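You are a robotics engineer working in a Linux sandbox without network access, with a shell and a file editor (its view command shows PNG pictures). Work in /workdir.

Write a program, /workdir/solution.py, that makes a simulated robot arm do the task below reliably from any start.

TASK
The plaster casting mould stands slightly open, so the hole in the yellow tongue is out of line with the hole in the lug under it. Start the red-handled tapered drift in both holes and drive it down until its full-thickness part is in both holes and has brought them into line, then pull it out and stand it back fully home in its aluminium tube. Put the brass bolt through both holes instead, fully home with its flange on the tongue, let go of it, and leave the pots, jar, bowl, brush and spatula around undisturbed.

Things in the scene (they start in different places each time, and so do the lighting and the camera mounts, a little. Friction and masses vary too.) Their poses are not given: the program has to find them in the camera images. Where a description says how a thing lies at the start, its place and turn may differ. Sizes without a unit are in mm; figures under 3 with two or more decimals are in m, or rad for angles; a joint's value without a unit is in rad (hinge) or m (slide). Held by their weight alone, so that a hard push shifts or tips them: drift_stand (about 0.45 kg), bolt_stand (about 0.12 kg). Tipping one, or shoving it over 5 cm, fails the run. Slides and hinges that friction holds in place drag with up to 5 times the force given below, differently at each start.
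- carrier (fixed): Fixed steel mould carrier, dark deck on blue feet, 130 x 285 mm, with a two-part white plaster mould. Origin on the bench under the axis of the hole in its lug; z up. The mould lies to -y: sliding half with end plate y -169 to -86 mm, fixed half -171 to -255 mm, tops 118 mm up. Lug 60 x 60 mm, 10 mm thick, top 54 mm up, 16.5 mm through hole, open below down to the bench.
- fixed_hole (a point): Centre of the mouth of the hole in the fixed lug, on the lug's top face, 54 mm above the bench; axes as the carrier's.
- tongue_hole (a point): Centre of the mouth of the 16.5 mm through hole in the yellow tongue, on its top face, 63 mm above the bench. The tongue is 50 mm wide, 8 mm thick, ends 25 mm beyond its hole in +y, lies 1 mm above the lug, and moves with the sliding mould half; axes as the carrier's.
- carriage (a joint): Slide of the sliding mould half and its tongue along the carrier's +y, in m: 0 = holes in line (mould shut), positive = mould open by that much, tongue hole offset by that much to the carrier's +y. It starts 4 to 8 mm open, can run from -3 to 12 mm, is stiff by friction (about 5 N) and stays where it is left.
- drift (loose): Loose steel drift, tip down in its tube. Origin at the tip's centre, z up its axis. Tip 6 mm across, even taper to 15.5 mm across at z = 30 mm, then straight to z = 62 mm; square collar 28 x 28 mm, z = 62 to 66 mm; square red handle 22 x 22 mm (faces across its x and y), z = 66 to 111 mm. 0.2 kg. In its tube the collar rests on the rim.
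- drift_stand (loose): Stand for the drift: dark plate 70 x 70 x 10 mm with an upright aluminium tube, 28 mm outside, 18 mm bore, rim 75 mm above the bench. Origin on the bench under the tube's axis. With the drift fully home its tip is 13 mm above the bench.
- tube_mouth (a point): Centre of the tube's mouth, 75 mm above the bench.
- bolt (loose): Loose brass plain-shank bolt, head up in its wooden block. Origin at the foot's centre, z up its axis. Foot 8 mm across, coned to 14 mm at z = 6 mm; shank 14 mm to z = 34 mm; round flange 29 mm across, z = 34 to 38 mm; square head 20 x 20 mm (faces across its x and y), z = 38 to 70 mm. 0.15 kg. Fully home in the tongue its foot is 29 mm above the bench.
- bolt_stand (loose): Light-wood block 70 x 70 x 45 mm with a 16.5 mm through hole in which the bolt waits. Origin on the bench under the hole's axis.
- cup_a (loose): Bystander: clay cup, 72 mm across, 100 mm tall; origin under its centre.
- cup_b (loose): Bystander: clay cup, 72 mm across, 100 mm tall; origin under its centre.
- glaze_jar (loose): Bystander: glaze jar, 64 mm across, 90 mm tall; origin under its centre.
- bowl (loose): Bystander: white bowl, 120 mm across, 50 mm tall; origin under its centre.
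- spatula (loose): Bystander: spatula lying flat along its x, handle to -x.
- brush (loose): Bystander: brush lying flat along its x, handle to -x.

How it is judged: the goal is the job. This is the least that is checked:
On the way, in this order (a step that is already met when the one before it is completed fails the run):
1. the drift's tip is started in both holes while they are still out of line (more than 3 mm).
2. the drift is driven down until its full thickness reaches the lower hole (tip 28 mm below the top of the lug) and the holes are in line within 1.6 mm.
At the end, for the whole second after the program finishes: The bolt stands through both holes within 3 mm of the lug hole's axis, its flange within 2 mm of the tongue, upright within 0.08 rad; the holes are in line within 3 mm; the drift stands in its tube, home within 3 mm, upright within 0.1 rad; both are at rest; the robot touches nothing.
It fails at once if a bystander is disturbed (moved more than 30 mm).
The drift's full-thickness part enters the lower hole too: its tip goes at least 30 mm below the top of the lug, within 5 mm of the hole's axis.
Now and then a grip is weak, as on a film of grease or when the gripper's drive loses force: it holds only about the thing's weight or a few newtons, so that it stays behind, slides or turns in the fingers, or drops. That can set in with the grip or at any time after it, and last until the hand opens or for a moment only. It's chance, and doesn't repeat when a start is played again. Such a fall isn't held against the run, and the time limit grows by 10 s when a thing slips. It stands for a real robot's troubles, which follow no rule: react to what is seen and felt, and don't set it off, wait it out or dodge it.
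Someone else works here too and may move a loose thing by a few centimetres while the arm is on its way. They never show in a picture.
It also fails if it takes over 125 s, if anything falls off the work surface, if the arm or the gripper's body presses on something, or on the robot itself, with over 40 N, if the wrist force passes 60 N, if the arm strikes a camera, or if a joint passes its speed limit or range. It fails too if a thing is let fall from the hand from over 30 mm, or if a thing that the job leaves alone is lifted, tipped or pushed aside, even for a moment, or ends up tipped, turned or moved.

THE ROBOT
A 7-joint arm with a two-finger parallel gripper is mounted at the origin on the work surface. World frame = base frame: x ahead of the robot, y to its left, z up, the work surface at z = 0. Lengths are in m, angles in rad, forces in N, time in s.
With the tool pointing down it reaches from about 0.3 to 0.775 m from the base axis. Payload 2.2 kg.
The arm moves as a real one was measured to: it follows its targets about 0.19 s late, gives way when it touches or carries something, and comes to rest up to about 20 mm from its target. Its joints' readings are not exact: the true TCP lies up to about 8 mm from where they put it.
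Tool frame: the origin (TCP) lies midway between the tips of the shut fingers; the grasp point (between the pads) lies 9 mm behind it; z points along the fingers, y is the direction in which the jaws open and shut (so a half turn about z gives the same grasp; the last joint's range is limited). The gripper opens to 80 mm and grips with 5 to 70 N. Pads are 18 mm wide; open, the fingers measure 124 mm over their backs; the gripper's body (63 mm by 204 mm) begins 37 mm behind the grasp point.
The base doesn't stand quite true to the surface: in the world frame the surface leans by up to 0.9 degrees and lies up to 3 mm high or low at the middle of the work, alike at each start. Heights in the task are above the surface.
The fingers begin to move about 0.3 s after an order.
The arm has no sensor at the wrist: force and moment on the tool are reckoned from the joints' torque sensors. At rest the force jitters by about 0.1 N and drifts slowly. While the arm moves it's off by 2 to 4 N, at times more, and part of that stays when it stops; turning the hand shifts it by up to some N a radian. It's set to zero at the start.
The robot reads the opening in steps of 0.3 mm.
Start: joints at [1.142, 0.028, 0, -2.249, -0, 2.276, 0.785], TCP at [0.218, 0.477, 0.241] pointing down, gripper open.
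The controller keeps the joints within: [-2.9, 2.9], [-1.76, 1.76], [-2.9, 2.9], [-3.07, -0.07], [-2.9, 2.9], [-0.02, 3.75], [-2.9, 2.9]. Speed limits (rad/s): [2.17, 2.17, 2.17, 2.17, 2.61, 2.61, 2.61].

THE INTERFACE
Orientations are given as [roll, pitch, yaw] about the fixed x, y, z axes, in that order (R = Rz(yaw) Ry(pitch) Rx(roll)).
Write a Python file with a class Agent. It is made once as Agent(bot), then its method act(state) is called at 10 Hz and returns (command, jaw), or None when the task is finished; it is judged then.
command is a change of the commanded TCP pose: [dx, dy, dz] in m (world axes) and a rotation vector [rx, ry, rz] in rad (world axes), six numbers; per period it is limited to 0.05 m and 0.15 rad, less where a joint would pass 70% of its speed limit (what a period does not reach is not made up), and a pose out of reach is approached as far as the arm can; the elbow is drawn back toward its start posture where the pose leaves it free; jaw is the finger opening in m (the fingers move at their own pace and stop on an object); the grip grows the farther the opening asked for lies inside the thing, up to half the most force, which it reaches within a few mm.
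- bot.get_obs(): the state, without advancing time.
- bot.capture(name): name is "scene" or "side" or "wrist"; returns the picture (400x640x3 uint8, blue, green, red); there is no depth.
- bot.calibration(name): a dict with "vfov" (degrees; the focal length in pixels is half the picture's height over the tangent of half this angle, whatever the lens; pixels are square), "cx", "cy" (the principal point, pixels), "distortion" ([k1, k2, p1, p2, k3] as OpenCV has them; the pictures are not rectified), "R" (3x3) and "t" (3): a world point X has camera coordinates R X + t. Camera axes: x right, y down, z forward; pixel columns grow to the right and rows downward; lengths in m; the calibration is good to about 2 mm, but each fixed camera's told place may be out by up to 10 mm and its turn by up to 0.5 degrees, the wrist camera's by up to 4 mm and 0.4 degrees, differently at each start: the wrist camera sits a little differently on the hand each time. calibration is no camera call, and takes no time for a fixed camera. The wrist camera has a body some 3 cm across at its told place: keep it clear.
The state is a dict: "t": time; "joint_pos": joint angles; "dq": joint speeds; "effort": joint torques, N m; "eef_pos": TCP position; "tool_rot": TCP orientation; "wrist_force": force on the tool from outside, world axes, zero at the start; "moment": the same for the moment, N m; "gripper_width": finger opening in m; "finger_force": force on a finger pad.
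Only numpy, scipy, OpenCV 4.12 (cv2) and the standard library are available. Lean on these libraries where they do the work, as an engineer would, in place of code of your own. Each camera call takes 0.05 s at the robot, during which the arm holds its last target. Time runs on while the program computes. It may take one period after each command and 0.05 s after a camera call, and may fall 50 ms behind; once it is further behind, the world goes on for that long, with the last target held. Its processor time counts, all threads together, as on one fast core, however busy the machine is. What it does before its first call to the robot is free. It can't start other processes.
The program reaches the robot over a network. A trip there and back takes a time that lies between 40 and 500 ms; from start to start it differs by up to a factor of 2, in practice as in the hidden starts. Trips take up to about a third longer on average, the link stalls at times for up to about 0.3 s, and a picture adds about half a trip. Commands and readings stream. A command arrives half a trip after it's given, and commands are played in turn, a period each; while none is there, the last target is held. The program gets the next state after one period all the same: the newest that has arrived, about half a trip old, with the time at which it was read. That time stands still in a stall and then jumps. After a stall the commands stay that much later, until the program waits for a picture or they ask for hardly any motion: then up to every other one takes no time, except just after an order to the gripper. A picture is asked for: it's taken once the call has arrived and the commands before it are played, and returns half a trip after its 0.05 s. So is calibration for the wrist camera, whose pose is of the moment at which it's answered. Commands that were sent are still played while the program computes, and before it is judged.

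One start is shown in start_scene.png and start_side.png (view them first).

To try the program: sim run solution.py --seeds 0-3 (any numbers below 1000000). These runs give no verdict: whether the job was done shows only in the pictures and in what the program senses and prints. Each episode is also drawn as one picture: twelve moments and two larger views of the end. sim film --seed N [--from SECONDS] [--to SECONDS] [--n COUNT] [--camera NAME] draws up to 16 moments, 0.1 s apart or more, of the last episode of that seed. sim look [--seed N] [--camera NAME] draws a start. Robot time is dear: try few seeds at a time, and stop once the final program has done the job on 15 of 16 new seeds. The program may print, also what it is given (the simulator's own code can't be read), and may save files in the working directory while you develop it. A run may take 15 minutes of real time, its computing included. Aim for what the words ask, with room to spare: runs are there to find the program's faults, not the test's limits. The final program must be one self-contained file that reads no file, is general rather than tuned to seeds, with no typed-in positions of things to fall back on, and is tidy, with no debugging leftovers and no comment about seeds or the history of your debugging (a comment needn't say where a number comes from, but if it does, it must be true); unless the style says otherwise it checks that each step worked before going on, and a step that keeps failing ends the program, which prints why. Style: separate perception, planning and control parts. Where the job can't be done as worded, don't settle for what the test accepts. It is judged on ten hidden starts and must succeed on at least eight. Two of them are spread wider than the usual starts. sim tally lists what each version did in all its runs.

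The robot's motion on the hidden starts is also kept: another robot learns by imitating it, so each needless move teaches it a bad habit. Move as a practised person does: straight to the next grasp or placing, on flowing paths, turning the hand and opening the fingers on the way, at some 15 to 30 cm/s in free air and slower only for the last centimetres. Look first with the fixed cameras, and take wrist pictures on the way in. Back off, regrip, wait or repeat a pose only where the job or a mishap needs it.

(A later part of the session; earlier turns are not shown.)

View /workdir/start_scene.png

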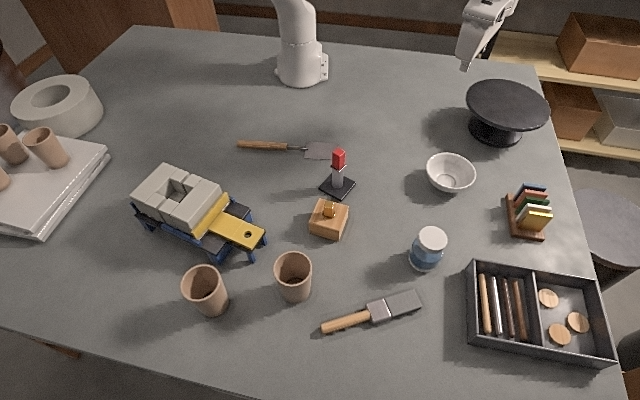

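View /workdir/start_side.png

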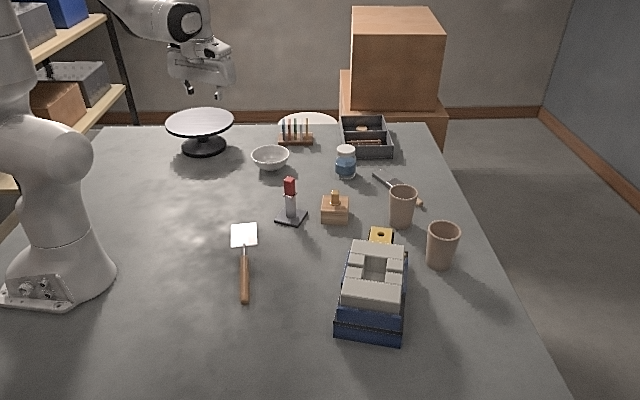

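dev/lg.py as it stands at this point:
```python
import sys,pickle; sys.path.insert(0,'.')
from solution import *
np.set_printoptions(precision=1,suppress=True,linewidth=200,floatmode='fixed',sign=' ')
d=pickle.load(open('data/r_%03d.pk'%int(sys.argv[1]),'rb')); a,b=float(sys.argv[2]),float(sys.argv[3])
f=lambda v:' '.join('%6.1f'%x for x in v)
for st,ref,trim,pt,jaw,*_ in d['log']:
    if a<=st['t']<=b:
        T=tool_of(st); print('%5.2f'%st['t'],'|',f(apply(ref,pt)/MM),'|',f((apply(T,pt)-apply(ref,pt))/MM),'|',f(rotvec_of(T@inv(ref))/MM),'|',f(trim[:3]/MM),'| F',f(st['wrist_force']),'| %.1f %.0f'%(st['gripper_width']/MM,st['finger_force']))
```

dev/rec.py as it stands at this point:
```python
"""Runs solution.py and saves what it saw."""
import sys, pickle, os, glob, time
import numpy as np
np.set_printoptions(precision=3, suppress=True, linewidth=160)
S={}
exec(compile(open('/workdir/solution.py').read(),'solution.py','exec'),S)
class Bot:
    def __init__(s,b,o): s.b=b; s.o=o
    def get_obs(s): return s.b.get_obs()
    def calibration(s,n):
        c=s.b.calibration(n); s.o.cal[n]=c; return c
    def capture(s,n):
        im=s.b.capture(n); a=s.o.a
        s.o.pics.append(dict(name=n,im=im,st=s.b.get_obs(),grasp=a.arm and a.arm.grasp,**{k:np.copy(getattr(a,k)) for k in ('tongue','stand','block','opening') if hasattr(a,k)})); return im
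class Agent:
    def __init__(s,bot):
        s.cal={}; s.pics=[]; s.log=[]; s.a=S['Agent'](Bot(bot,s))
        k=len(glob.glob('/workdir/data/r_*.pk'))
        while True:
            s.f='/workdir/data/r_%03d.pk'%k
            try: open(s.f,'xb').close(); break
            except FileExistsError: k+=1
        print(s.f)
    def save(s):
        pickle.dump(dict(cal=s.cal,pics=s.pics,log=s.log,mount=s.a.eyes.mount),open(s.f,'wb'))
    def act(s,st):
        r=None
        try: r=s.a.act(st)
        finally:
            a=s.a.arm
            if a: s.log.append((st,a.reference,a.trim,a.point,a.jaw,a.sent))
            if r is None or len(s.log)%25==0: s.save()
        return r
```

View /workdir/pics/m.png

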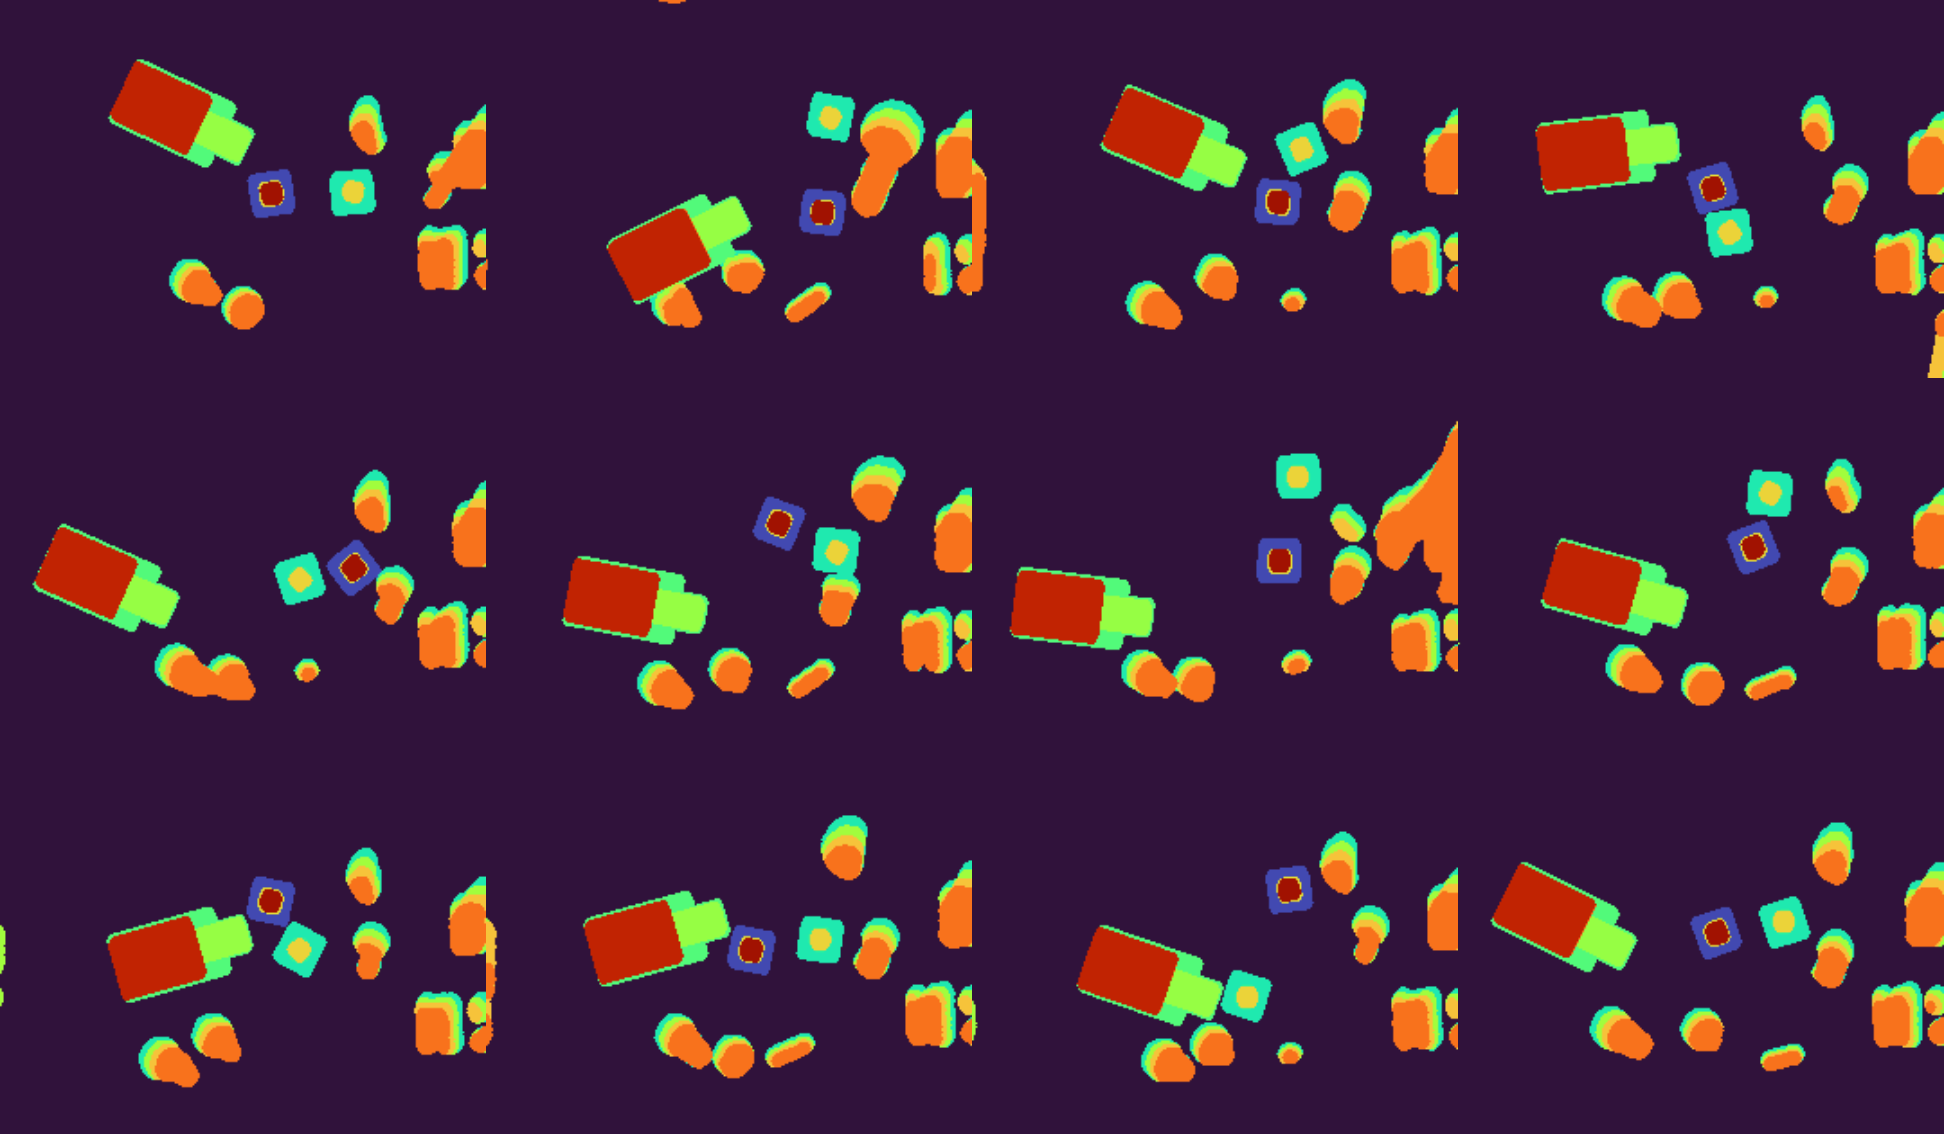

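```bash
cd /workdir; cat > dev/rec.py <<'E'
"""Runs solution.py, prints what it measured and saves what it saw."""
import sys, pickle, os, glob, time
import numpy as np
np.set_printoptions(precision=1, suppress=True, linewidth=160)
S={'__name__':'solution_dev'}
import types; M=types.ModuleType('solution_dev'); sys.modules['solution_dev']=M; S=M.__dict__
exec(compile(open('/workdir/solution.py').read(),'solution.py','exec'),S)
NOW=[0]
_c=S['confirmed']
def conf(fit,least,what):
    print('  %.1f %s %.2f'%(NOW[0],what,fit.support),fit.pose[:3,3]*1e3,'%.2f'%S['yaw_of'](fit.pose)); return _c(fit,least,what)
S['confirmed']=conf
_h=S['find_held']
def held(*a):
    g=_h(*a); print('     grasp',a[4][:3,3]*1e3,'->',g[:3,3]*1e3,S['rotvec_of'](g@S['FLIP'])*1e3); return g
S['find_held']=held
_l=S['Arm'].lower
def lower(s,way,*a):
    p=yield from _l(s,way,*a); print('  %.1f lowered'%NOW[0],np.array(p)*(1e3,1e3,1,1),'delay',s.delay); return p
S['Arm'].lower=lower
class Bot:
    def __init__(s,b,o): s.b=b; s.o=o
    def get_obs(s): return s.b.get_obs()
    def calibration(s,n):
        c=s.b.calibration(n); s.o.cal[n]=c; return c
    def capture(s,n):
        im=s.b.capture(n); a=s.o.a
        s.o.pics.append(dict(name=n,im=im,st=s.b.get_obs(),grasp=a.arm and a.arm.grasp,**{k:getattr(a,k).pose for k in ('holes','tube','block') if hasattr(a,k)})); return im
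BASE=S['Agent']
#INJECT
class Agent:
    def __init__(s,bot):
        s.cal={}; s.pics=[]; s.log=[]; s.a=BASE(Bot(bot,s))
        k=len(glob.glob('/workdir/data/r_*.pk'))
        while True:
            s.f='/workdir/data/r_%03d.pk'%k
            try: open(s.f,'xb').close(); break
            except FileExistsError: k+=1
        print(s.f)
    def save(s):
        pickle.dump(dict(cal=s.cal,pics=s.pics,log=s.log,mount=s.a.cameras.mount),open(s.f,'wb'))
    def act(s,st):
        r=None; NOW[0]=st['t']
        try: r=s.a.act(st)
        finally:
            a=s.a.arm
            if a: s.log.append((st,a.reference,a.trim,a.point,a.jaw,a.sent))
            if r is None or len(s.log)%25==0: s.save()
        return r
E
sim run dev/rec.py --seeds 11-14 | cut -c1-170
```

```text
seed 11: ran (44.26 s, 3.12 s of it while the program computed)
  peaks (forces smoothed over 0.04 s; joint_speed as a share of its limit): {'wrist_N': 15.2, 'joint_speed': 0.5}
  printed:
    /workdir/data/r_013.pk
      0.0 drift 1.55 [510.4 173.3  13. ] 0.26
      0.0 tongue 1.41 [540.2 -56.9  -0. ] -0.44
      0.0 bolt's block 1.50 [487.6 322.6  -0. ] 0.26
      4.4 drift 0.78 [517.8 173.4  13.7] 0.35
      6.4 lowered [35.  14.4  0.7  0. ] delay 6
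      9.7 drift in the hand 0.88 [534.  -57.   98.8] -0.47
         grasp [ 0.7  0.  74.6] -> [ 0.5  0.9 74.4] [-11.    1.   -0.6]
      9.7 tongue 0.81 [542.4 -65.7   2.2] -0.48
    Trying again: blocked at a depth of 2 mm by 12 N.
      14.2 drift in the hand 0.92 [546.9 -64.4 104.4] -0.48
         grasp [ 0.5  0.9 74.4] -> [ 0.7  0.8 74.5] [-10.1   3.4  -0.8]
      14.2 tongue 0.87 [541.5 -65.4   2.2] -0.48
      18.7 lowered [49.4 43.8  4.1  0. ] delay 6
      18.8 drift in the hand 0.90 [538.9 -67.2  18.1] -0.49
         grasp [ 0.7  0.8 74.5] -> [ 0.7  0.9 74.1] [-11.6   0.2  -1.4]
      21.7 drift in the hand 0.91 [509.3 169.2 122.1] -0.48
         grasp [ 0.7  0.8 74.1] -> [ 0.7  0.9 74.2] [-11.2   1.1  -0.8]
      21.7 drift's stand 0.76 [519.4 172.3   0.5] 0.35
    Trying again: blocked at a depth of 0 mm by 15 N.
      25.5 drift in the hand 0.89 [523.3 172.2 115.1] -0.48
         grasp [ 0.7  0.9 74.2] -> [ 0.4  1.  74.3] [-12.5  -1.7  -2.3]
      25.5 drift's stand 0.72 [518.6 172.1   0.3] 0.35
      29.3 lowered [67.5 61.2  4.6  0.2] delay 6
      31.5 bolt's block 0.92 [496.6 324.   -0.8] 0.31
      31.5 bolt 0.85 [494.2 324.8  10.2] 0.09
      33.2 lowered [20.  -4.9 -1.5  0. ] delay 6
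      37.2 bolt in the hand 0.82 [535.6 -67.4  91.4] 1.10
         grasp [ 1.6  0.  50.1] -> [ 2.9  0.2 49.3] [-3.8 11.6 -0.7]
      37.2 tongue 0.56 [541.4 -65.7   5.4] -0.53
      40.6 lowered [39.8 35.3  5.4  0.2] delay 6
      42.0 bolt 0.82 [541.1 -67.6  31.8] -0.47
    Done: the bolt is home and the drift is back in its tube.
seed 12: ran (36.53 s, 2.33 s of it while the program computed)
  peaks (forces smoothed over 0.04 s; joint_speed as a share of its limit): {'wrist_N': 9.68, 'joint_speed': 0.54}
  printed:
    /workdir/data/r_016.pk
      0.0 drift 1.32 [642.2 261.5  13. ] 0.56
      0.0 tongue 1.33 [448.8 203.3  -0. ] -0.29
      0.0 bolt's block 1.41 [452.2 374.8  -0. ] -0.34
      4.7 drift 0.93 [642.3 255.3  14.9] 0.63
      6.7 lowered [35.   8.9  0.6  0. ] delay 6
      10.1 drift in the hand 0.86 [449.1 203.6 102.9] -0.32
         grasp [ 0.3  0.  74.3] -> [ 1.2  0.7 72.8] [-9.4 -0.1  0.3]
      10.1 tongue 0.92 [442.5 194.6   1.1] -0.33
      14.6 lowered [52.1 45.9  4.1  0. ] delay 6
      14.7 drift in the hand 0.91 [442.6 189.8  14.4] -0.29
         grasp [ 1.2  0.7 72.8] -> [ 3.5  0.5 72.3] [-7.8 26.9 -1.1]
      17.4 drift in the hand 0.82 [643.7 254.1 118.8] -0.30
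         grasp [ 1.2  0.7 72.2] -> [ 1.1  0.8 72.9] [-10.5  -1.5   1.7]
      17.4 drift's stand 0.64 [644.6 256.6   1.9] 0.29
      21.5 lowered [67.7 60.1  3.9  0.2] delay 6
      24.0 bolt's block 0.90 [452.9 371.8   3.5] -0.36
      24.0 bolt 0.69 [452.8 372.1  14.5] 0.04
      25.9 lowered [20.  -9.4 -0.1  0. ] delay 6
      29.4 bolt in the hand 0.74 [440.5 191.6  91.5] 1.26
         grasp [ 1.6  0.  50.2] -> [ 2.  -0.1 49. ] [ 5.2  7.5 -1.3]
      29.4 tongue 0.74 [441.  190.2   0.6] -0.33
      32.8 lowered [39.6 30.9  4.   0.3] delay 7
      34.2 bolt 0.91 [440.8 189.9  31.3] -0.36
    Done: the bolt is home and the drift is back in its tube.
seed 13: ran (36.4 s, 2.26 s of it while the program computed)
  peaks (forces smoothed over 0.04 s; joint_speed as a share of its limit): {'wrist_N': 10.6, 'joint_speed': 0.52}
  printed:
    /workdir/data/r_015.pk
      0.0 drift 1.56 [487.3 333.5  13. ] -0.04
      0.0 tongue 1.35 [648.   53.1  -0. ] -0.29
      0.0 bolt's block 1.56 [628.9 343.6  -0. ] 0.11
      3.9 drift 0.87 [499.  325.6  13.7] 0.02
      6.0 lowered [35.   9.   0.7  0. ] delay 7
      9.7 drift in the hand 0.83 [643.6  53.5 103. ] -0.25
         grasp [-0.1  0.  74.7] -> [-0.9  0.  72.7] [-0.7  5.6 -2.4]
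      9.7 tongue 0.70 [653.3  44.    2.8] -0.25
      14.3 lowered [54.8 43.3  5.4  0. ] delay 7
      14.4 drift in the hand 0.82 [650.8  40.2  16. ] -0.25
         grasp [-0.9  0.  72.7] -> [-0.5 -0.  73.5] [-0.8  9.9 -3.9]
      17.8 drift in the hand 0.81 [499.5 324.1 121. ] -0.25
         grasp [-0.9  0.  73.5] -> [-0.3 -0.1 72.6] [ 1.  12.7 -2.4]
      17.8 drift's stand 0.67 [499.6 325.8   0.1] 0.36
      21.9 lowered [69.6 60.1  4.9  0.4] delay 7
      23.9 bolt's block 0.79 [639.8 336.8   5.4] 0.15
      23.9 bolt 0.78 [639.2 337.4  16.4] 0.37
      26.0 lowered [20.  -6.1  2.3  0. ] delay 7
      29.4 bolt in the hand 0.66 [652.7  40.9  91.5] 1.32
         grasp [ 0.8  0.  49.8] -> [ 0.8  0.3 49. ] [-5.4  7.4  0.6]
      29.4 tongue 0.92 [652.   40.3   2.6] -0.24
      32.7 lowered [40.8 31.1  4.9  0.2] delay 7
      34.1 bolt 0.77 [652.4  39.5  32.7] -0.25
    Done: the bolt is home and the drift is back in its tube.
seed 14: ran (34.91 s, 2.29 s of it while the program computed)
  peaks (forces smoothed over 0.04 s; joint_speed as a share of its limit): {'wrist_N': 9.81, 'joint_speed': 0.61}
  printed:
    /workdir/data/r_014.pk
      0.0 drift 1.44 [536.2 187.4  13. ] 0.11
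      0.0 tongue 1.22 [626.5 -21.    0. ] 0.31
      0.0 bolt's block 1.26 [402.5 284.4  -0. ] 0.26
      4.3 drift 0.88 [542.5 177.4  15.8] 0.11
      6.2 lowered [35.   6.8  0.   0. ] delay 6
      9.4 drift in the hand 0.87 [624.9 -22.5 100.1] 0.33
         grasp [ 0.2  0.  74.9] -> [ 0.8 -0.  74.5] [-0.9 12.2 -0.1]
      9.4 tongue 0.93 [626.6 -37.6   4.4] 0.35
      13.5 lowered [48.2 44.   3.4  0. ] delay 6
      13.6 drift in the hand 0.91 [633.5 -40.2  20.3] 0.33
         grasp [ 0.8 -0.  74.5] -> [ 7.7  0.1 74. ] [ -2.9 105.   -0.6]
      16.4 drift in the hand 0.82 [544.  176.2 119.8] 0.33
         grasp [ 0.8 -0.  74.1] -> [ 0.7  0.1 74.4] [-2.  11.8 -0.9]
      16.4 drift's stand 0.75 [544.1 177.2   1.9] -0.04
      20.3 lowered [66.5 61.8  3.3  0.2] delay 6
      22.5 bolt's block 0.91 [410.8 276.4   1.5] 0.21
      22.5 bolt 0.75 [410.3 276.8  12.6] 0.54
      24.2 lowered [20.  -2.9 -0.7  0. ] delay 6
      28.1 bolt in the hand 0.80 [626.4 -44.4  91.9] 1.92
         grasp [ 3.1  0.  50.8] -> [ 1.8  0.2 52. ] [-3.4  3.3 -0.8]
      28.1 tongue 0.92 [627.8 -42.8   2.8] 0.35
      31.3 lowered [38.  34.3  2.8  0.2] delay 6
      32.7 bolt 0.85 [627.9 -42.5  33.2] 0.33
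    Done: the bolt is home and the drift is back in its tube.
seed 11 drawn, picture: /workdir/pics/film_37_11.png
seed 12 drawn, picture: /workdir/pics/film_37_12.png
seed 13 drawn, picture: /workdir/pics/film_37_13.png
seed 14 drawn, picture: /workdir/pics/film_37_14.png
4 run
```

```bash
cd /workdir; python3 dev/lg.py 13 9.2 16.5; python3 dev/lg.py 13 21.3 24.3
```

```text
 9.29 |  539.5  -57.2  103.0 |   -6.5   86.0   11.3 |   -0.6   -5.0  296.9 |   -1.0    0.2    1.9 | F   -0.4    1.4   -1.8 | 21.6 35
 9.39 |  539.5  -57.2  103.0 |   -5.6   58.7   11.6 |    1.0   -5.8  203.3 |   -1.0    0.2    1.9 | F   -0.8    2.6   -2.2 | 21.6 35
 9.48 |  539.5  -57.2  103.0 |   -5.9   37.1   11.8 |    2.6   -6.5  128.2 |   -1.0    0.2    1.9 | F   -0.8    0.1   -2.3 | 21.6 35
 9.58 |  539.5  -57.2  103.0 |   -6.9   18.7   11.8 |    4.1   -6.9   63.5 |   -1.0    0.2    1.9 | F   -0.7    1.6   -1.4 | 21.6 35
 9.69 |  539.1  -58.7   99.2 |   -8.3    7.6   13.2 |    4.2   -2.6   21.1 |    1.7   -0.5    4.1 | F   -1.7    1.9   -0.9 | 21.6 35
10.63 |  539.9  -61.8   93.2 |   -5.6    4.5    5.8 |   -6.9    3.8   -2.1 |    2.2   -0.5    4.4 | F   -0.8    1.6   -0.5 | 21.6 35
10.75 |  540.9  -65.5   87.2 |   -6.5    8.2   11.8 |   -8.8    5.1   -2.1 |    2.6   -0.6    4.6 | F   -0.7    1.5   -0.5 | 21.6 35
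10.85 |  541.5  -67.7   81.2 |   -7.1   10.4   17.8 |   -9.9    6.0   -2.1 |    2.8   -0.6    4.8 | F   -0.8    1.4   -0.4 | 21.6 35
10.95 |  541.5  -67.8   75.2 |   -7.1   10.5   23.8 |   -9.9    5.9   -2.1 |    3.0   -0.8    4.5 | F   -1.1    1.3   -0.5 | 21.6 35
11.05 |  541.5  -67.8   73.0 |   -4.6   10.0   26.4 |   -9.7    3.5    0.8 |    2.5   -0.8    4.1 | F   -2.1    0.1   -1.2 | 21.6 35
11.15 |  541.5  -67.8   70.8 |   -0.9    7.5   27.6 |  -10.2    2.3    6.5 |    1.9   -0.5    4.0 | F   -2.3    1.8   -1.2 | 21.6 35
11.25 |  541.5  -67.8   68.6 |    1.2    3.8   25.7 |   -9.4    3.1    8.3 |    1.2   -0.0    3.8 | F   -0.8    1.4   -0.9 | 21.6 35
11.35 |  541.5  -67.8   66.4 |    2.5    0.2   22.2 |   -8.1    3.1    9.0 |    0.6    0.4    3.7 | F   -0.1    1.8   -0.6 | 21.6 35
11.45 |  541.2  -68.4   64.2 |    3.2   -1.4   17.9 |   -6.5    3.4    9.2 |    0.4    0.6    3.8 | F   -1.0    0.5   -0.3 | 21.6 35
11.55 |  540.8  -69.2   62.0 |    3.6   -1.4   14.4 |   -4.9    4.4    8.7 |    0.3    1.0    3.9 | F   -1.2    0.9   -1.1 | 21.6 35
11.65 |  540.6  -69.6   59.8 |    4.0   -1.0   13.0 |   -3.5    4.5    6.6 |   -0.0    1.2    3.9 | F    0.2    1.0   -0.6 | 21.6 35
11.75 |  540.6  -69.6   57.6 |    4.3   -0.7   12.9 |   -1.9    3.7    4.7 |   -0.0    1.2    3.9 | F   -1.3    0.5   -0.2 | 21.6 35
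11.84 |  540.6  -69.6   55.4 |    4.2   -0.4   13.1 |   -0.7    2.8    1.4 |   -0.0    1.2    3.9 | F   -0.6   -0.3   -0.3 | 21.6 35
11.93 |  540.6  -69.6   53.2 |    3.8   -0.3   13.3 |   -0.3    2.3   -3.1 |   -0.0    1.2    3.9 | F   -0.0    0.9   -0.3 | 21.6 35
12.05 |  540.6  -69.6   51.8 |    3.2   -0.2   12.2 |    0.5    1.7   -4.4 |   -0.0    1.2    3.9 | F   -1.5    1.6    4.7 | 21.6 35
12.15 |  540.6  -69.6   50.2 |    4.0   -0.3   13.7 |    1.4   -1.6   -5.0 |   -0.0    1.2    3.9 | F   -1.1    1.1    4.1 | 21.6 35
12.25 |  540.6  -69.6   48.8 |    4.5   -0.4   15.2 |    2.2   -3.5   -5.6 |   -0.0    1.2    3.9 | F   -1.6    0.7    4.5 | 21.6 35
12.35 |  540.6  -69.6   47.5 |    4.9   -0.4   16.4 |    2.8   -5.5   -7.4 |   -0.0    1.2    3.9 | F   -1.5    0.1    5.8 | 21.6 35
12.45 |  540.6  -69.6   46.5 |    5.4   -0.3   17.4 |    3.3   -7.7   -9.2 |   -0.0    1.2    3.9 | F   -2.0    0.6    7.0 | 21.6 35
12.55 |  540.6  -69.6   45.4 |    5.9   -0.2   18.5 |    3.8   -9.9   -9.5 |   -0.0    1.2    3.9 | F   -2.8    0.5    6.9 | 21.6 35
12.64 |  540.5  -69.7   44.5 |    6.2   -0.2   19.3 |    3.3  -11.1   -8.5 |   -0.0    1.2    3.9 | F   -3.1    0.8    7.8 | 21.6 35
12.74 |  540.5  -69.7   43.7 |    6.5   -0.1   20.1 |    1.7  -12.0   -6.9 |   -0.0    1.2    3.9 | F   -2.7    0.2    8.1 | 21.6 35
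12.85 |  540.5  -69.7   43.1 |    6.9    0.0   20.7 |    0.8  -13.4   -5.9 |   -0.0    1.2    3.9 | F   -3.4    0.4    9.4 | 21.6 35
12.95 |  540.5  -69.8   42.6 |    7.2   -0.0   21.2 |    0.7  -14.3   -5.7 |   -0.0    1.2    3.9 | F   -4.0    1.0    9.6 | 21.6 35
13.04 |  540.5  -69.8   42.0 |    7.4    0.0   21.7 |    0.8  -15.2   -5.5 |   -0.0    1.2    3.9 | F   -3.9    1.3   10.6 | 21.6 35
13.14 |  541.1  -68.6   67.2 |    7.0   -1.2   -3.4 |    1.0  -16.1   -5.5 |   -0.0    1.2    3.9 | F   -4.1    2.0   11.5 | 21.6 35
13.25 |  541.1  -68.6   75.8 |    7.2   -1.2  -12.1 |    1.1  -17.2   -5.5 |   -0.0    1.2    3.9 | F   -4.6    1.5   12.0 | 21.6 35
13.35 |  541.1  -68.6   87.1 |    7.5   -1.3  -23.4 |    1.2  -18.1   -5.6 |   -0.0    1.2    3.9 | F   -4.9    1.5   12.4 | 21.6 35
13.45 |  541.6  -67.6   98.5 |    7.1   -2.2  -34.8 |    1.3  -18.7   -0.1 |   -0.0    1.2    3.9 | F   -4.0    2.1   12.0 | 21.6 35
13.55 |  542.6  -65.6  107.7 |    6.2   -4.2  -44.0 |    1.1  -19.1   11.1 |   -0.0    1.2    3.9 | F   -4.6    1.8   13.3 | 21.6 35
13.65 |  542.6  -65.6  111.9 |    6.2   -3.7  -47.0 |    0.8  -19.0   11.3 |   -0.0    1.2    3.9 | F   -1.7    0.3   -3.7 | 21.6 35
13.75 |  542.6  -65.6  108.8 |    3.6   -1.9  -40.5 |    2.2  -10.1   11.9 |   -0.0    1.2    3.9 | F   -0.9   -0.1   -3.7 | 21.6 35
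13.85 |  542.6  -65.6  105.8 |    1.8   -0.9  -32.7 |    3.9   -2.8   12.2 |   -0.0    1.2    3.9 | F   -1.6    1.1   -4.7 | 21.6 35
13.94 |  542.6  -65.6  105.8 |    1.8   -0.6  -24.9 |    4.6    0.0   10.7 |   -0.0    1.2    3.9 | F   -1.3    1.0   -3.0 | 21.6 35
14.05 |  542.6  -65.6  105.8 |    3.1    0.4  -12.8 |    3.8    0.6    5.4 |   -0.0    1.2    3.9 | F   -1.3    0.6   -2.3 | 21.6 35
14.15 |  542.6  -65.6  105.8 |    4.2    2.5   -2.6 |    3.8   -0.4    1.4 |   -0.0    1.2    3.9 | F   -1.3    1.2   -2.2 | 21.6 35
14.25 |  542.7  -65.7  101.8 |    5.9    3.1    6.0 |    3.7   -6.4   -0.2 |   -2.4    0.5    4.6 | F   -0.7    1.8   -0.8 | 21.6 35
15.21 |  542.1  -66.2   95.8 |    4.8    1.8    8.6 |    2.0    0.1   -4.3 |   -2.9    0.4    4.7 | F   -0.4    0.9    0.2 | 21.6 35
15.31 |  541.2  -66.9   89.8 |    5.7    2.5   14.6 |    3.0   -0.1   -4.3 |   -3.3    0.3    4.8 | F   -0.3    1.0    0.4 | 21.6 35
15.41 |  540.6  -67.4   83.8 |    6.3    3.0   20.6 |    3.8   -0.2   -4.2 |   -3.5    0.2    4.9 | F   -0.3    1.0    0.5 | 21.6 35
15.51 |  540.4  -67.6   77.8 |    6.5    3.1   26.6 |    3.9   -0.2   -4.2 |   -3.7    0.1    4.7 | F   -0.5    1.0    0.3 | 21.6 35
15.61 |  540.4  -67.6   75.6 |    5.6    2.8   27.9 |    2.4    0.9   -1.5 |   -3.6    0.2    4.7 | F    1.2    1.2    0.3 | 21.6 35
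15.71 |  540.4  -67.6   73.4 |    3.5    2.5   27.0 |    1.6    1.7    6.4 |   -3.7    0.1    4.7 | F    0.2    0.3    0.7 | 21.6 35
15.81 |  540.4  -67.6   71.2 |    1.6    1.8   24.6 |    1.1    2.1   11.8 |   -3.4   -0.0    4.7 | F   -0.1    1.4   -0.4 | 21.6 35
15.91 |  540.4  -67.6   69.0 |    0.2    1.0   21.5 |    0.1    1.9   13.8 |   -3.2   -0.0    4.7 | F   -1.3    0.9   -0.7 | 21.6 35
16.01 |  540.4  -67.6   66.8 |   -0.8    0.5   18.0 |   -0.4    1.8   14.3 |   -3.0   -0.0    4.7 | F   -0.6    0.2   -0.5 | 21.6 35
16.11 |  540.3  -67.8   64.6 |   -1.1    0.4   15.1 |   -0.7    1.8   14.0 |   -2.9   -0.0    4.7 | F    0.1    1.4   -1.5 | 21.6 35
16.20 |  539.9  -68.6   62.4 |   -0.7    0.9   14.2 |   -0.8    1.8   13.7 |   -2.7    0.1    4.7 | F   -0.8    1.0   -0.2 | 21.6 35
16.31 |  539.5  -69.3   60.2 |   -0.2    1.3   13.7 |   -1.0    1.6   13.1 |   -2.7    0.2    4.7 | F   -0.3    1.5   -0.3 | 21.6 35
16.41 |  539.5  -69.3   58.0 |   -0.1    0.8   13.8 |   -1.4    1.3   12.3 |   -2.6    0.4    4.7 | F   -0.6    1.8   -1.0 | 21.6 35
21.38 |  517.8  173.4  117.8 |    3.2  -72.4    1.8 |   -6.0   -5.3    0.2 |   -2.6    0.4    4.7 | F   -0.4   -0.2   -2.3 | 21.6 35
21.48 |  517.8  173.4  117.8 |   -2.0  -48.2    1.9 |   -6.7   -5.7   -0.1 |   -2.6    0.4    4.7 | F   -1.5    0.9   -2.4 | 21.6 35
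21.58 |  517.8  173.4  117.8 |   -6.4  -28.5    2.6 |   -7.1   -7.4   -0.6 |   -2.6    0.4    4.7 | F   -1.6    0.4   -2.4 | 21.6 35
21.68 |  517.9  173.2  113.7 |   -8.9  -14.5    7.9 |   -6.4  -10.5   -1.6 |    2.7    2.6    2.5 | F   -1.8   -0.1   -2.0 | 21.6 35
22.62 |  518.3  173.0  107.7 |   -9.0   -3.7   14.4 |   -4.2  -12.6   -3.6 |    3.9    3.1    2.2 | F   -0.7   -0.3   -1.8 | 21.6 35
22.72 |  518.8  172.7  101.7 |   -9.4   -3.4   20.4 |   -4.1  -12.0   -3.6 |    4.7    3.4    1.9 | F   -0.6   -0.2   -1.8 | 21.6 35
22.82 |  519.2  172.5   95.7 |   -9.9   -3.1   26.4 |   -3.9  -11.3   -3.6 |    5.2    3.6    1.7 | F   -0.6   -0.3   -1.8 | 21.6 35
22.92 |  519.4  172.3   89.7 |  -10.0   -2.9   32.4 |   -3.8  -11.1   -3.6 |    5.6    3.8    1.5 | F   -1.1   -0.8   -1.8 | 21.6 35
23.02 |  519.4  172.3   83.7 |   -6.0   -1.0   36.9 |   -1.9  -10.9   -1.4 |    4.7    3.3    1.5 | F   -3.5   -0.2   -0.2 | 21.6 35
23.12 |  519.4  172.3   80.9 |   -0.2    1.9   34.0 |    0.1   -5.4   -0.3 |    3.8    2.8    1.7 | F   -0.3   -0.4   -1.0 | 21.6 35
23.22 |  519.4  172.3   78.1 |    2.7    3.4   28.7 |    0.1    2.2   -0.6 |    2.7    2.0    1.7 | F   -1.8    0.3   -0.3 | 21.6 35
23.32 |  519.4  172.3   75.3 |    4.3    4.0   23.4 |    0.5    5.9   -1.3 |    1.9    1.3    1.7 | F   -1.1    0.8   -1.0 | 21.6 35
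23.42 |  519.4  172.3   72.5 |    4.7    3.9   19.2 |    0.5    8.0   -2.0 |    1.4    0.9    1.7 | F   -1.0    1.3   -0.8 | 21.6 35
23.52 |  519.4  172.3   69.7 |    5.0    3.7   16.3 |    0.3    9.3   -2.8 |    1.1    0.6    1.7 | F   -2.3    0.7   -0.4 | 21.6 35
23.62 |  519.4  172.3   66.9 |    5.3    3.7   14.8 |    0.4    9.4   -3.2 |    0.4    0.3    1.7 | F   -1.1    1.6   -0.9 | 21.6 35
23.71 |  519.4  172.3   64.1 |    5.2    3.6   14.8 |    0.7    8.9   -3.5 |    0.4    0.3    1.7 | F   -0.9    1.1   -0.6 | 21.6 35
23.81 |  519.4  172.3   61.3 |    4.6    3.2   14.8 |    1.0    8.4   -3.9 |    0.4    0.3    1.7 | F   -0.8    0.4   -0.3 | 21.6 35
23.92 |  519.4  172.3   59.2 |    5.2    3.2   16.3 |    2.0    4.7   -1.3 |    0.4    0.3    1.7 | F   -2.3    0.7    4.0 | 21.6 35
24.02 |  519.4  172.3   57.4 |    6.0    3.3   18.3 |    2.4    1.9    4.5 |    0.4    0.3    1.7 | F   -2.4    0.7    5.9 | 21.6 35
24.12 |  519.4  172.3   55.9 |    6.9    3.4   19.8 |    3.1   -2.0    8.4 |    0.4    0.3    1.7 | F   -2.8    0.5    7.6 | 21.6 35
24.22 |  519.4  172.3   54.7 |    7.7    3.4   20.9 |    3.5   -5.5    9.9 |    0.4    0.3    1.7 | F   -3.0    1.2    9.3 | 21.6 35
24.30 |  519.4  172.3   53.8 |    8.2    3.5   21.8 |    3.7   -8.0   10.2 |    0.4    0.3    1.7 | F   -3.7    1.3   11.0 | 21.6 35
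```

```bash
cd /workdir && wc -l dev/[abcd].py && cat dev/c.py dev/d.py
```

```bash
cd /workdir && cat dev/a.py
```

```bash
cd /workdir && cat dev/b.py
```

```bash
cd /workdir && cat dev/rec.py dev/off.py dev/fsim.py dev/lg.py; sim tally
```

```text
  514 dev/a.py
  390 dev/b.py
  192 dev/c.py
  266 dev/d.py
 1362 total
# ---------------------------------------------------------------- control

OPEN = 46 * MM


class ArmModel:
    """Predicts how far friction, damping and load hold the arm back; constants fitted to logged moves."""

    LINKS = [pose((a, 0, 0), (quarters * QUARTER, 0, 0)) @ pose((0, 0, d)) for a, d, quarters in
             ((0, 0.333, 0), (0, 0, -1), (0, 0.316, 1), (0.0825, 0, 1), (-0.0825, 0.384, -1), (0, 0, 1), (0.088, 0, 1))]
    # Each of these has a part that acts at the tool and a part that acts at the joints.
    STIFFNESS = np.repeat([400, 6.5], 3), np.diag([38, 54, 37, 15.5, 58, 69, 10])
    DAMPING = np.repeat([36, 1.2], 3), np.diag([5.3, 9.5, 4.7, 5, 3, 5.5, 0.7])
    INERTIA = np.repeat([5.5, 0], 3), np.diag([0.27, 1.5, 0.22, 0.03, 0.04, 0.3, 0.05])
    FRICTION = 0.9 * np.array([0.8, 1.45, 0.45, 0.8, 1.2, 2.2, 0.48])
    LAG, ELBOW_RETURN, REVERSAL = 0.13, 0.06, 0.002

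    def __init__(self):
        self.sliding = np.zeros(7)
        self.rates = np.zeros(7)

    def jacobian(self, state):
        frames = np.array(list(itertools.accumulate(
            (link @ upright((0, 0, 0), angle) for link, angle in zip(self.LINKS, state["joint_pos"])), np.matmul)))
        axes = frames[:, :3, 2]
        return np.hstack([np.cross(axes, state["eef_pos"] - frames[:, :3, 3]), axes]).T

    def lead(self, state, move, weight):
        """Offset to add to the target so that the arm makes this period's move with an even lag."""
        J = self.jacobian(state)
        inverse = np.linalg.pinv(J)
        turns = inverse @ move - (np.eye(7) - inverse @ J)[:, 2] * self.ELBOW_RETURN * state["joint_pos"][2]
        self.sliding = np.clip(self.sliding + turns / self.REVERSAL, -1, 1)
        speeding = (turns / PERIOD - self.rates) * 0.6
        self.rates += speeding
        K, D, M = (J.T * at_tool @ J + at_joints for at_tool, at_joints in (self.STIFFNESS, self.DAMPING, self.INERTIA))
        torque = (self.FRICTION * self.sliding + (D - self.LAG * K) @ self.rates
                  + 0.5 * M @ speeding / PERIOD + J[2] * weight)
        return J @ np.linalg.solve(K, torque)


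class Progress(NamedTuple):
    """State of a descent: depth asked for and reached, force against it, time since it last advanced."""
    depth: float
    reached: float
    push: float
    stalled: float


class Arm:
    """Streams reference poses, corrected by the model and trimmed by the error that is still seen."""

    GAINS = np.array([0.3, 0.3, 0.15, 0.1, 0.1, 0.1])
    MEMORY = 18
    GIVE_PER_NEWTON = 1.8 * MM
    FIRM_GRIP = 24.0

    def __init__(self, state):
        self.state = state
        self.model = ArmModel()
        self.reference = self.aimed = self.sent = tool_of(state)
        self.jaw = state["gripper_width"]
        self.trim = np.zeros(6)
        self.history = deque([(self.reference, self.trim)] * self.MEMORY, maxlen=self.MEMORY)
        self.delays = deque([6], maxlen=15)
        self.holding = self.grasp = None

    @property
    def tool(self):
        return tool_of(self.state)

    @property
    def point(self):
        """The working point in the tool frame: the held pin's lower end, or the TCP."""
        return self.grasp[:3, 3] if self.holding else np.zeros(3)

    @property
    def grips_firmly(self):
        return self.state["finger_force"] > self.FIRM_GRIP

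    @property
    def delay(self):
        """Periods from sending a pose to reading that the arm is there."""
        return int(round(np.median(self.delays)))

    def _time_the_link(self):
        places = np.array([T[:3, 3] for T, _ in self.history])[::-1]
        age = np.argmin(np.linalg.norm(places - self.state["eef_pos"], axis=1))
        strides = np.linalg.norm(np.diff(places, axis=0), axis=1)
        if 0 < age < self.MEMORY - 5 and strides[age - 1:age + 1].min() > 8 * MM:
            self.delays.append(age + 1)

    def error(self):
        """Shift and turn from the working point to the nearest place on its recent reference."""
        at_point = pose(self.point)
        now = self.tool @ at_point
        recent = list(self.history)[::-1][max(self.delay - 3, 0):self.delay + 4]
        gaps = np.array([difference(T @ at_point, now) for T, _ in recent])
        gaps = np.linspace(gaps[:-1], gaps[1:], 11).reshape(-1, 6)
        return gaps[np.argmin(np.linalg.norm(gaps * (1, 1, 1, 0.05, 0.05, 0.05), axis=1))]

    def learn(self, gains):
        """Move the trim toward cancelling the error, allowing for trim that has yet to take effect."""
        lever = self.reference[:3, :3] @ self.point
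        pending = self.trim - self.history[-self.delay][1]
        pending[:3] += np.cross(pending[3:], lever)
        change = gains * (self.error() - pending)
        change[:3] -= np.cross(change[3:], lever)
        limit = np.repeat([0.03, 0.08], 3)
        self.trim = np.clip(self.trim + change, -limit, limit)

    def step(self, reference=None):
        """One period."""
        self._time_the_link()
        if reference is not None:
            self.reference = reference
        self.history.append((self.reference, self.trim))
        aimed = nudged(self.reference, self.trim)
        weight = self.holding.weight if self.holding else 0
        target = nudged(aimed, self.model.lead(self.state, difference(aimed, self.aimed), weight))
        command = difference(target, self.sent)
        command /= max(1, np.linalg.norm(command[:3]) / 0.045, np.linalg.norm(command[3:]) / 0.14)
        self.aimed, self.sent = aimed, nudged(self.sent, command)
        yield command, self.jaw
        self.check_grip()

    def check_grip(self):
        if self.holding and self.state["gripper_width"] < self.holding.width - 3 * MM:
            raise Dropped(f"the {self.holding.name} slipped out of the fingers")

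    def wait(self, periods):
        for _ in range(periods):
            yield from self.step()

    def follow(self, poses):
        for reference in poses:
            yield from self.step(reference)

    def rested(self, state, free):
        """Take up a reading made with all commands played and the arm at rest."""
        self.state = state
        self.history.extend([(self.reference, self.trim)] * self.MEMORY)
        self.check_grip()
        if free:
            self.learn(0.4)

    def lower(self, way, end, pace, limit, done):
        """Follow a descent to the depth 'end' at pace(progress), until done(progress).

        Errors are trimmed away as far as the mouth. Against resistance the reference slows down and
        runs on past the end by as much as the arm gives way, up to the force limit(progress).
        """
        idle = self.state["wrist_force"][2]
        depth, speed = way.first, 0.0
        deepest, since = -np.inf, self.state["t"]
        while True:
            reached = way.depth_of(self.tool)
            push = self.state["wrist_force"][2] - idle
            if reached > deepest + 0.4 * MM:
                deepest, since = reached, self.state["t"]
            progress = Progress(depth, reached, push, self.state["t"] - since)
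            if done(progress):
                return progress
            if push > limit(progress) or progress.stalled > 4:
                self.reference = way.at(reached)
                raise Trouble(f"blocked at a depth of {reached / MM:.0f} mm by {push:.0f} N")
            if reached < -5 * MM:
                idle += 0.2 * np.clip(push, -1.5, 1.5)
                self.learn(self.GAINS)
            last = end + self.GIVE_PER_NEWTON * max(push - 3, 0)
            wanted = way.lining_pace if depth < way.first + way.run else pace(progress)
            speed = min(wanted * np.clip(1.1 - push / limit(progress), 0.25, 1),
                        speed + 0.04, 0.012 + 3.5 * max(end - depth, 0) + max(last - depth, 0))
            depth = min(depth + speed * PERIOD, last)
            yield from self.step(way.at(depth))

    def close_on(self, pin):
        self.jaw = pin.width - 8 * MM
        for _ in range(self.delay + 10):
            yield from self.step()
            if self.grips_firmly:
                break
        width, force = self.state["gripper_width"], self.state["finger_force"]
        if abs(width - pin.width) > 2.5 * MM or not self.grips_firmly:
            yield from self.release()
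            raise Trouble(f"no firm grip on the {pin.name} ({width / MM:.1f} mm, {force:.0f} N)")

    def release(self):
        self.holding, self.jaw = None, OPEN
        yield from self.wait(3)


# ---------------------------------------------------------------- the job

ATTEMPTS = 5
LOOK_ABOVE = 33 * MM
SEARCH_HEIGHT, LYING_LOOK_HEIGHT = 0.24, 0.15
DRIVE_DEPTH = TONGUE_TOP - LUG_TOP + 38 * MM
DRIVEN_DEPTH = TONGUE_TOP - LUG_TOP + 33 * MM


class Whereabouts(NamedTuple):
    """Where a pin was last known to be; the socket is None if it lies on the bench."""
    socket: Socket
    pose: np.ndarray


class Agent:
    def __init__(self, bot):
        self.bot = bot
        self.arm = None
        self.commands = self.job()

    def act(self, state):
        if self.arm:
            self.arm.state = state
        try:
            return next(self.commands, None)
        except Trouble as trouble:
            print(f"Stopped: {trouble}.")
            return None

    def job(self):
        self.get_bearings()
        yield from self.persist(self.align_holes, "line up the holes")
        yield from self.persist(self.stow_drift, "stand the drift in its tube")
        yield from self.persist(self.fit_bolt, "fit the bolt")
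        print("Done: the bolt is home and the drift is back in its tube.")

    def get_bearings(self):
        self.cameras = Cameras(self.bot)
        view = self.cameras.fixed("scene")
        drift, tongue, block, bolt = survey(view, lambda: self.cameras.fixed("side"))
        self.tube = Socket(STAND, TUBE_TOP, shifted(drift, -UP * drift[2, 3]))
        self.block = Socket(BLOCK, BLOCK_TOP, block)
        self.holes = Socket(TONGUE + END_PLATE + MOULD + deck(0), TONGUE_TOP, tongue)
        self.opening = 6 * MM
        self.whereabouts = {DRIFT_PIN: Whereabouts(self.tube, drift), BOLT_PIN: Whereabouts(self.block, bolt)}
        self.relief = Relief(view, self.solids())
        self.arm = Arm(self.bot.get_obs())

    def solids(self):
        return ([(socket.parts, socket.pose) for socket in (self.tube, self.block, self.holes)]
                + [(pin.top_parts, at.pose) for pin, at in self.whereabouts.items() if at and at.socket])

    def note(self, pin, at):
        """Record where the pin is, or None if it is in the hand or lost."""
        self.whereabouts[pin] = at
        self.relief.update(self.solids())

    def persist(self, step, what):
        for _ in range(ATTEMPTS):
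            try:
                return (yield from step())
            except Dropped as trouble:
                print(f"Trying again: {trouble}.")
                yield from self.after_drop()
            except Trouble as trouble:
                print(f"Trying again: {trouble}.")
        raise Trouble(f"could not {what} in {ATTEMPTS} attempts")

    # The three steps. Each can be taken up again from wherever a mishap left things.

    def align_holes(self):
        heading = yaw_of(self.holes.pose)
        if not self.arm.holding:
            yield from self.take(DRIFT_PIN, heading)
        if is_leaning(self.arm.grasp):
            yield from self.put(DRIFT_PIN, self.tube, heading)
            yield from self.take(DRIFT_PIN, heading)
        yield from self.drive(heading)

    def stow_drift(self):
        heading = heading_of(self.arm.reference)
        if self.arm.holding or (yield from self.take(DRIFT_PIN, heading, unless_home_in=self.tube)):
            yield from self.put(DRIFT_PIN, self.tube, heading)

    def fit_bolt(self):
        heading = yaw_of(self.holes.pose) + QUARTER
        if self.arm.holding or (yield from self.take(BOLT_PIN, heading, unless_home_in=self.holes)):
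            yield from self.put(BOLT_PIN, self.holes, heading)
            yield from self.inspect(BOLT_PIN, heading_of(self.arm.reference))
            if not self.is_home(BOLT_PIN, self.holes):
                raise Trouble("the bolt is not home")

    # Taking.

    def look(self, free=True):
        """A wrist picture; 'free' says that the arm has just arrived and touches nothing."""
        yield from self.arm.wait(3 if free else 0)
        view, state = self.cameras.wrist()
        self.arm.rested(state, free)
        return view

    def go_to(self, tool):
        """Move the empty hand."""
        start = self.arm.reference
        over = 0.0
        if np.linalg.norm((tool - start)[:2, 3]) > 0.015:
            over = cruise_height(start[:3, 3], tool[:3, 3], self.relief, 0.02)
        yield from self.arm.follow(path(start, tool, over, max(over, tool[2, 3]) - 0.014))

    def inspect(self, pin, next_heading):
        """Bring the hand over the pin and measure where it is."""
        socket, guess = self.whereabouts[pin]
        if socket:
            grasp = plan_grasp(pin, guess, (heading_of(self.arm.reference), next_heading), self.relief)
            hover = hand_at(apply(guess, UP * pin.length) + UP * LOOK_ABOVE, heading_of(grasp))
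        else:
            grasp = plan_lying_grasp(pin, guess, self.relief)
            hover = hand_at((*grasp[:2, 3], LYING_LOOK_HEIGHT), heading_of(grasp))
        self.arm.jaw = OPEN
        yield from self.go_to(hover)
        view = yield from self.look()
        self.whereabouts[pin] = None
        if socket is self.tube:
            place, socket.pose = find_drift_in_stand(view, guess)
        elif socket is self.block:
            place, socket.pose = find_bolt_in_block(view, shifted(socket.pose, UP * (self.level - socket.pose[2, 3])))
        elif socket is self.holes:
            place = find_in_holes(view, pin, socket)
        else:
            place = find_lying_near(view, pin, guess, self.level)
        self.note(pin, Whereabouts(socket, place))

    @property
    def level(self):
        """Height of the bench as the arm has measured it."""
        return (self.tube.pose[2, 3] + self.holes.pose[2, 3]) / 2

    def is_home(self, pin, socket):
        at = self.whereabouts[pin]
        return at.socket is socket and at.pose[2, 3] < socket.home(pin, 0)[2, 3] + 5 * MM

    def take(self, pin, next_heading, unless_home_in=None):
        """Grip the pin, wherever it is. Returns False if it turns out to need no moving."""
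        arm = self.arm
        if not self.whereabouts[pin]:
            yield from self.look_for(pin)
        yield from self.inspect(pin, next_heading)
        if unless_home_in and self.is_home(pin, unless_home_in):
            return False
        socket, place = self.whereabouts[pin]
        if socket:
            heading = heading_of(arm.reference)
            target = plan_grasp(pin, place, (heading, heading, next_heading), self.relief)
            length = apply(place, UP * pin.length)[2] - target[2, 3]
        else:
            target, length = plan_lying_grasp(pin, place, self.relief), 0.025
            yield from arm.follow(path(arm.reference, shifted(target, UP * 0.11)))
        way = Descent(arm.reference, target, arm.point, length)
        yield from arm.lower(way, length, lambda p: 0.08, lambda p: 12, lambda p: p.depth >= length)
        yield from arm.close_on(pin)
        arm.holding, arm.grasp = pin, squared_grasp(arm.tool, pin, place)
        self.taken_from = socket
        self.note(pin, None)
        return True

    # Carrying and inserting.

    def carry(self, socket, depth, heading, gap):
        """Bring the held pin over the socket, ready to go so deep, and see how it sits in the hand."""
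        arm, pin = self.arm, self.arm.holding
        start, source = arm.reference, self.taken_from
        hover = shifted(plan_insertion(socket, depth, arm.grasp, heading, self.relief), UP * (depth + gap))
        hang = np.linalg.norm(arm.point)
        over = cruise_height(start[:3, 3], socket.mouth, self.relief, 0.025) + hang
        clear = source.top + gap - 0.01 + hang if source else over - 0.01
        for reference in path(start, hover, max(over, clear + 0.01), clear):
            if source and not arm.grips_firmly and np.linalg.norm((arm.reference - start)[:2, 3]) < 2 * MM:
                yield from self.set_back(start)
            yield from arm.step(reference)
        self.taken_from = None
        view = yield from self.look()
        arm.grasp = find_held(view, arm.tool, pin, pin.parts, arm.grasp)
        if socket is self.holes:
            socket.pose = find_tongue(view, socket.pose, self.opening)
        else:
            socket.pose = find_stand(view, socket.pose)
        self.relief.update(self.solids())

    def way_into(self, socket, depth, **track):
        arm = self.arm
        yaw = yaw_of(arm.reference @ arm.grasp)
        inside = socket.pose @ upright(UP * (socket.top - depth), yaw - yaw_of(socket.pose))
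        return Descent(arm.reference, inside @ inv(arm.grasp), arm.point, depth, **track)

    def drive(self, heading):
        """Start the drift in both holes and press it down until its full thickness is in the lower one."""
        arm = self.arm
        yield from self.carry(self.holes, DRIVE_DEPTH, heading, 0.04)
        way = self.way_into(self.holes, DRIVE_DEPTH, track=drift_track(self.holes.pose))
        self.taken_from = self.holes
        yield from arm.lower(way, DRIVE_DEPTH, lambda p: 0.022 if p.reached < 5 * MM else 0.035,
                             lambda p: 12 if p.reached < 5 * MM else 40, lambda p: p.reached > DRIVEN_DEPTH)
        yield from arm.step(way.at(DRIVE_DEPTH))
        view = yield from self.look(free=False)
        slide = (inv(arm.grasp) @ find_held(view, arm.tool, DRIFT_PIN, GRIP_END, arm.grasp))[2, 3]
        arm.grasp = arm.grasp @ pose(UP * slide)
        depth = way.mouth[2] - apply(arm.tool, arm.point)[2]
        if depth < DRIVEN_DEPTH:
            raise Trouble(f"the drift slid in the fingers and went only {depth / MM:.0f} mm in")
        self.holes.pose = self.holes.pose @ pose((0, MM - self.opening, 0))
        self.opening = MM

    def put(self, pin, socket, heading):
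        """Lower the held pin into the socket until its shoulder lands, and let go."""
        arm, home = self.arm, pin.shoulder
        yield from self.carry(socket, home, heading, pin.length - pin.grip + 7 * MM)
        way = self.way_into(socket, home)
        self.taken_from = socket
        landed = yield from arm.lower(
            way, home + 4 * MM, lambda p: 0.028 if p.reached < 3 * MM else 0.06, lambda p: 15,
            lambda p: p.reached > home + 2 * MM or p.reached > home - 8 * MM and p.stalled > 0.15)
        yield from arm.step(way.at(landed.reached))
        self.note(pin, Whereabouts(socket, socket.home(pin, yaw_of(arm.tool @ arm.grasp))))
        yield from arm.release()

    # Mishaps.

    def set_back(self, tool):
        """The grip has weakened while the pin is still over its socket: put it down to grip it afresh."""
        arm, pin, socket = self.arm, self.arm.holding, self.taken_from
        yield from arm.follow(path(arm.reference, tool))
        self.note(pin, Whereabouts(socket, socket.home(pin, yaw_of(tool @ arm.grasp))))
        yield from arm.release()
        raise Trouble(f"the grip on the {pin.name} weakened")

    def after_drop(self):
        """Expect the pin in the socket that it was over, if any."""
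        arm, pin = self.arm, self.arm.holding
        lost_at = arm.tool @ arm.grasp
        for socket in self.sockets_for(pin):
            if np.linalg.norm((lost_at - socket.pose)[:2, 3]) < 0.012:
                self.note(pin, Whereabouts(socket, socket.home(pin, yaw_of(lost_at))))
        arm.holding, arm.jaw = None, OPEN
        yield from arm.wait(2)

    def sockets_for(self, pin):
        return self.tube if pin is DRIFT_PIN else self.block, self.holes

    def look_for(self, pin):
        """Raise the hand and search the pictures for a pin that is not where it was expected."""
        start = self.arm.reference
        self.arm.jaw = OPEN
        yield from self.go_to(hand_at((*start[:2, 3], SEARCH_HEIGHT), heading_of(start)))
        view = yield from self.look()
        for fixed in (None, "scene", "side"):
            view = self.cameras.fixed(fixed) if fixed else view
            fit = find_lying(view, pin, self.level)
            if fit.support > 1.1:
                return self.note(pin, Whereabouts(None, fit.pose))
            for socket in self.sockets_for(pin):
                mask = view.colour(*RED) if pin is DRIFT_PIN else None
                fit = search(view, pin.top_parts, turned(socket.home(pin, 0), QUARTER, 0.12), 0.015, mask, pin.coloured)
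                if fit.support > (0.9 if pin is DRIFT_PIN else 0.4):
                    return self.note(pin, Whereabouts(socket, fit.pose))
        raise Trouble(f"cannot find the {pin.name}")
```

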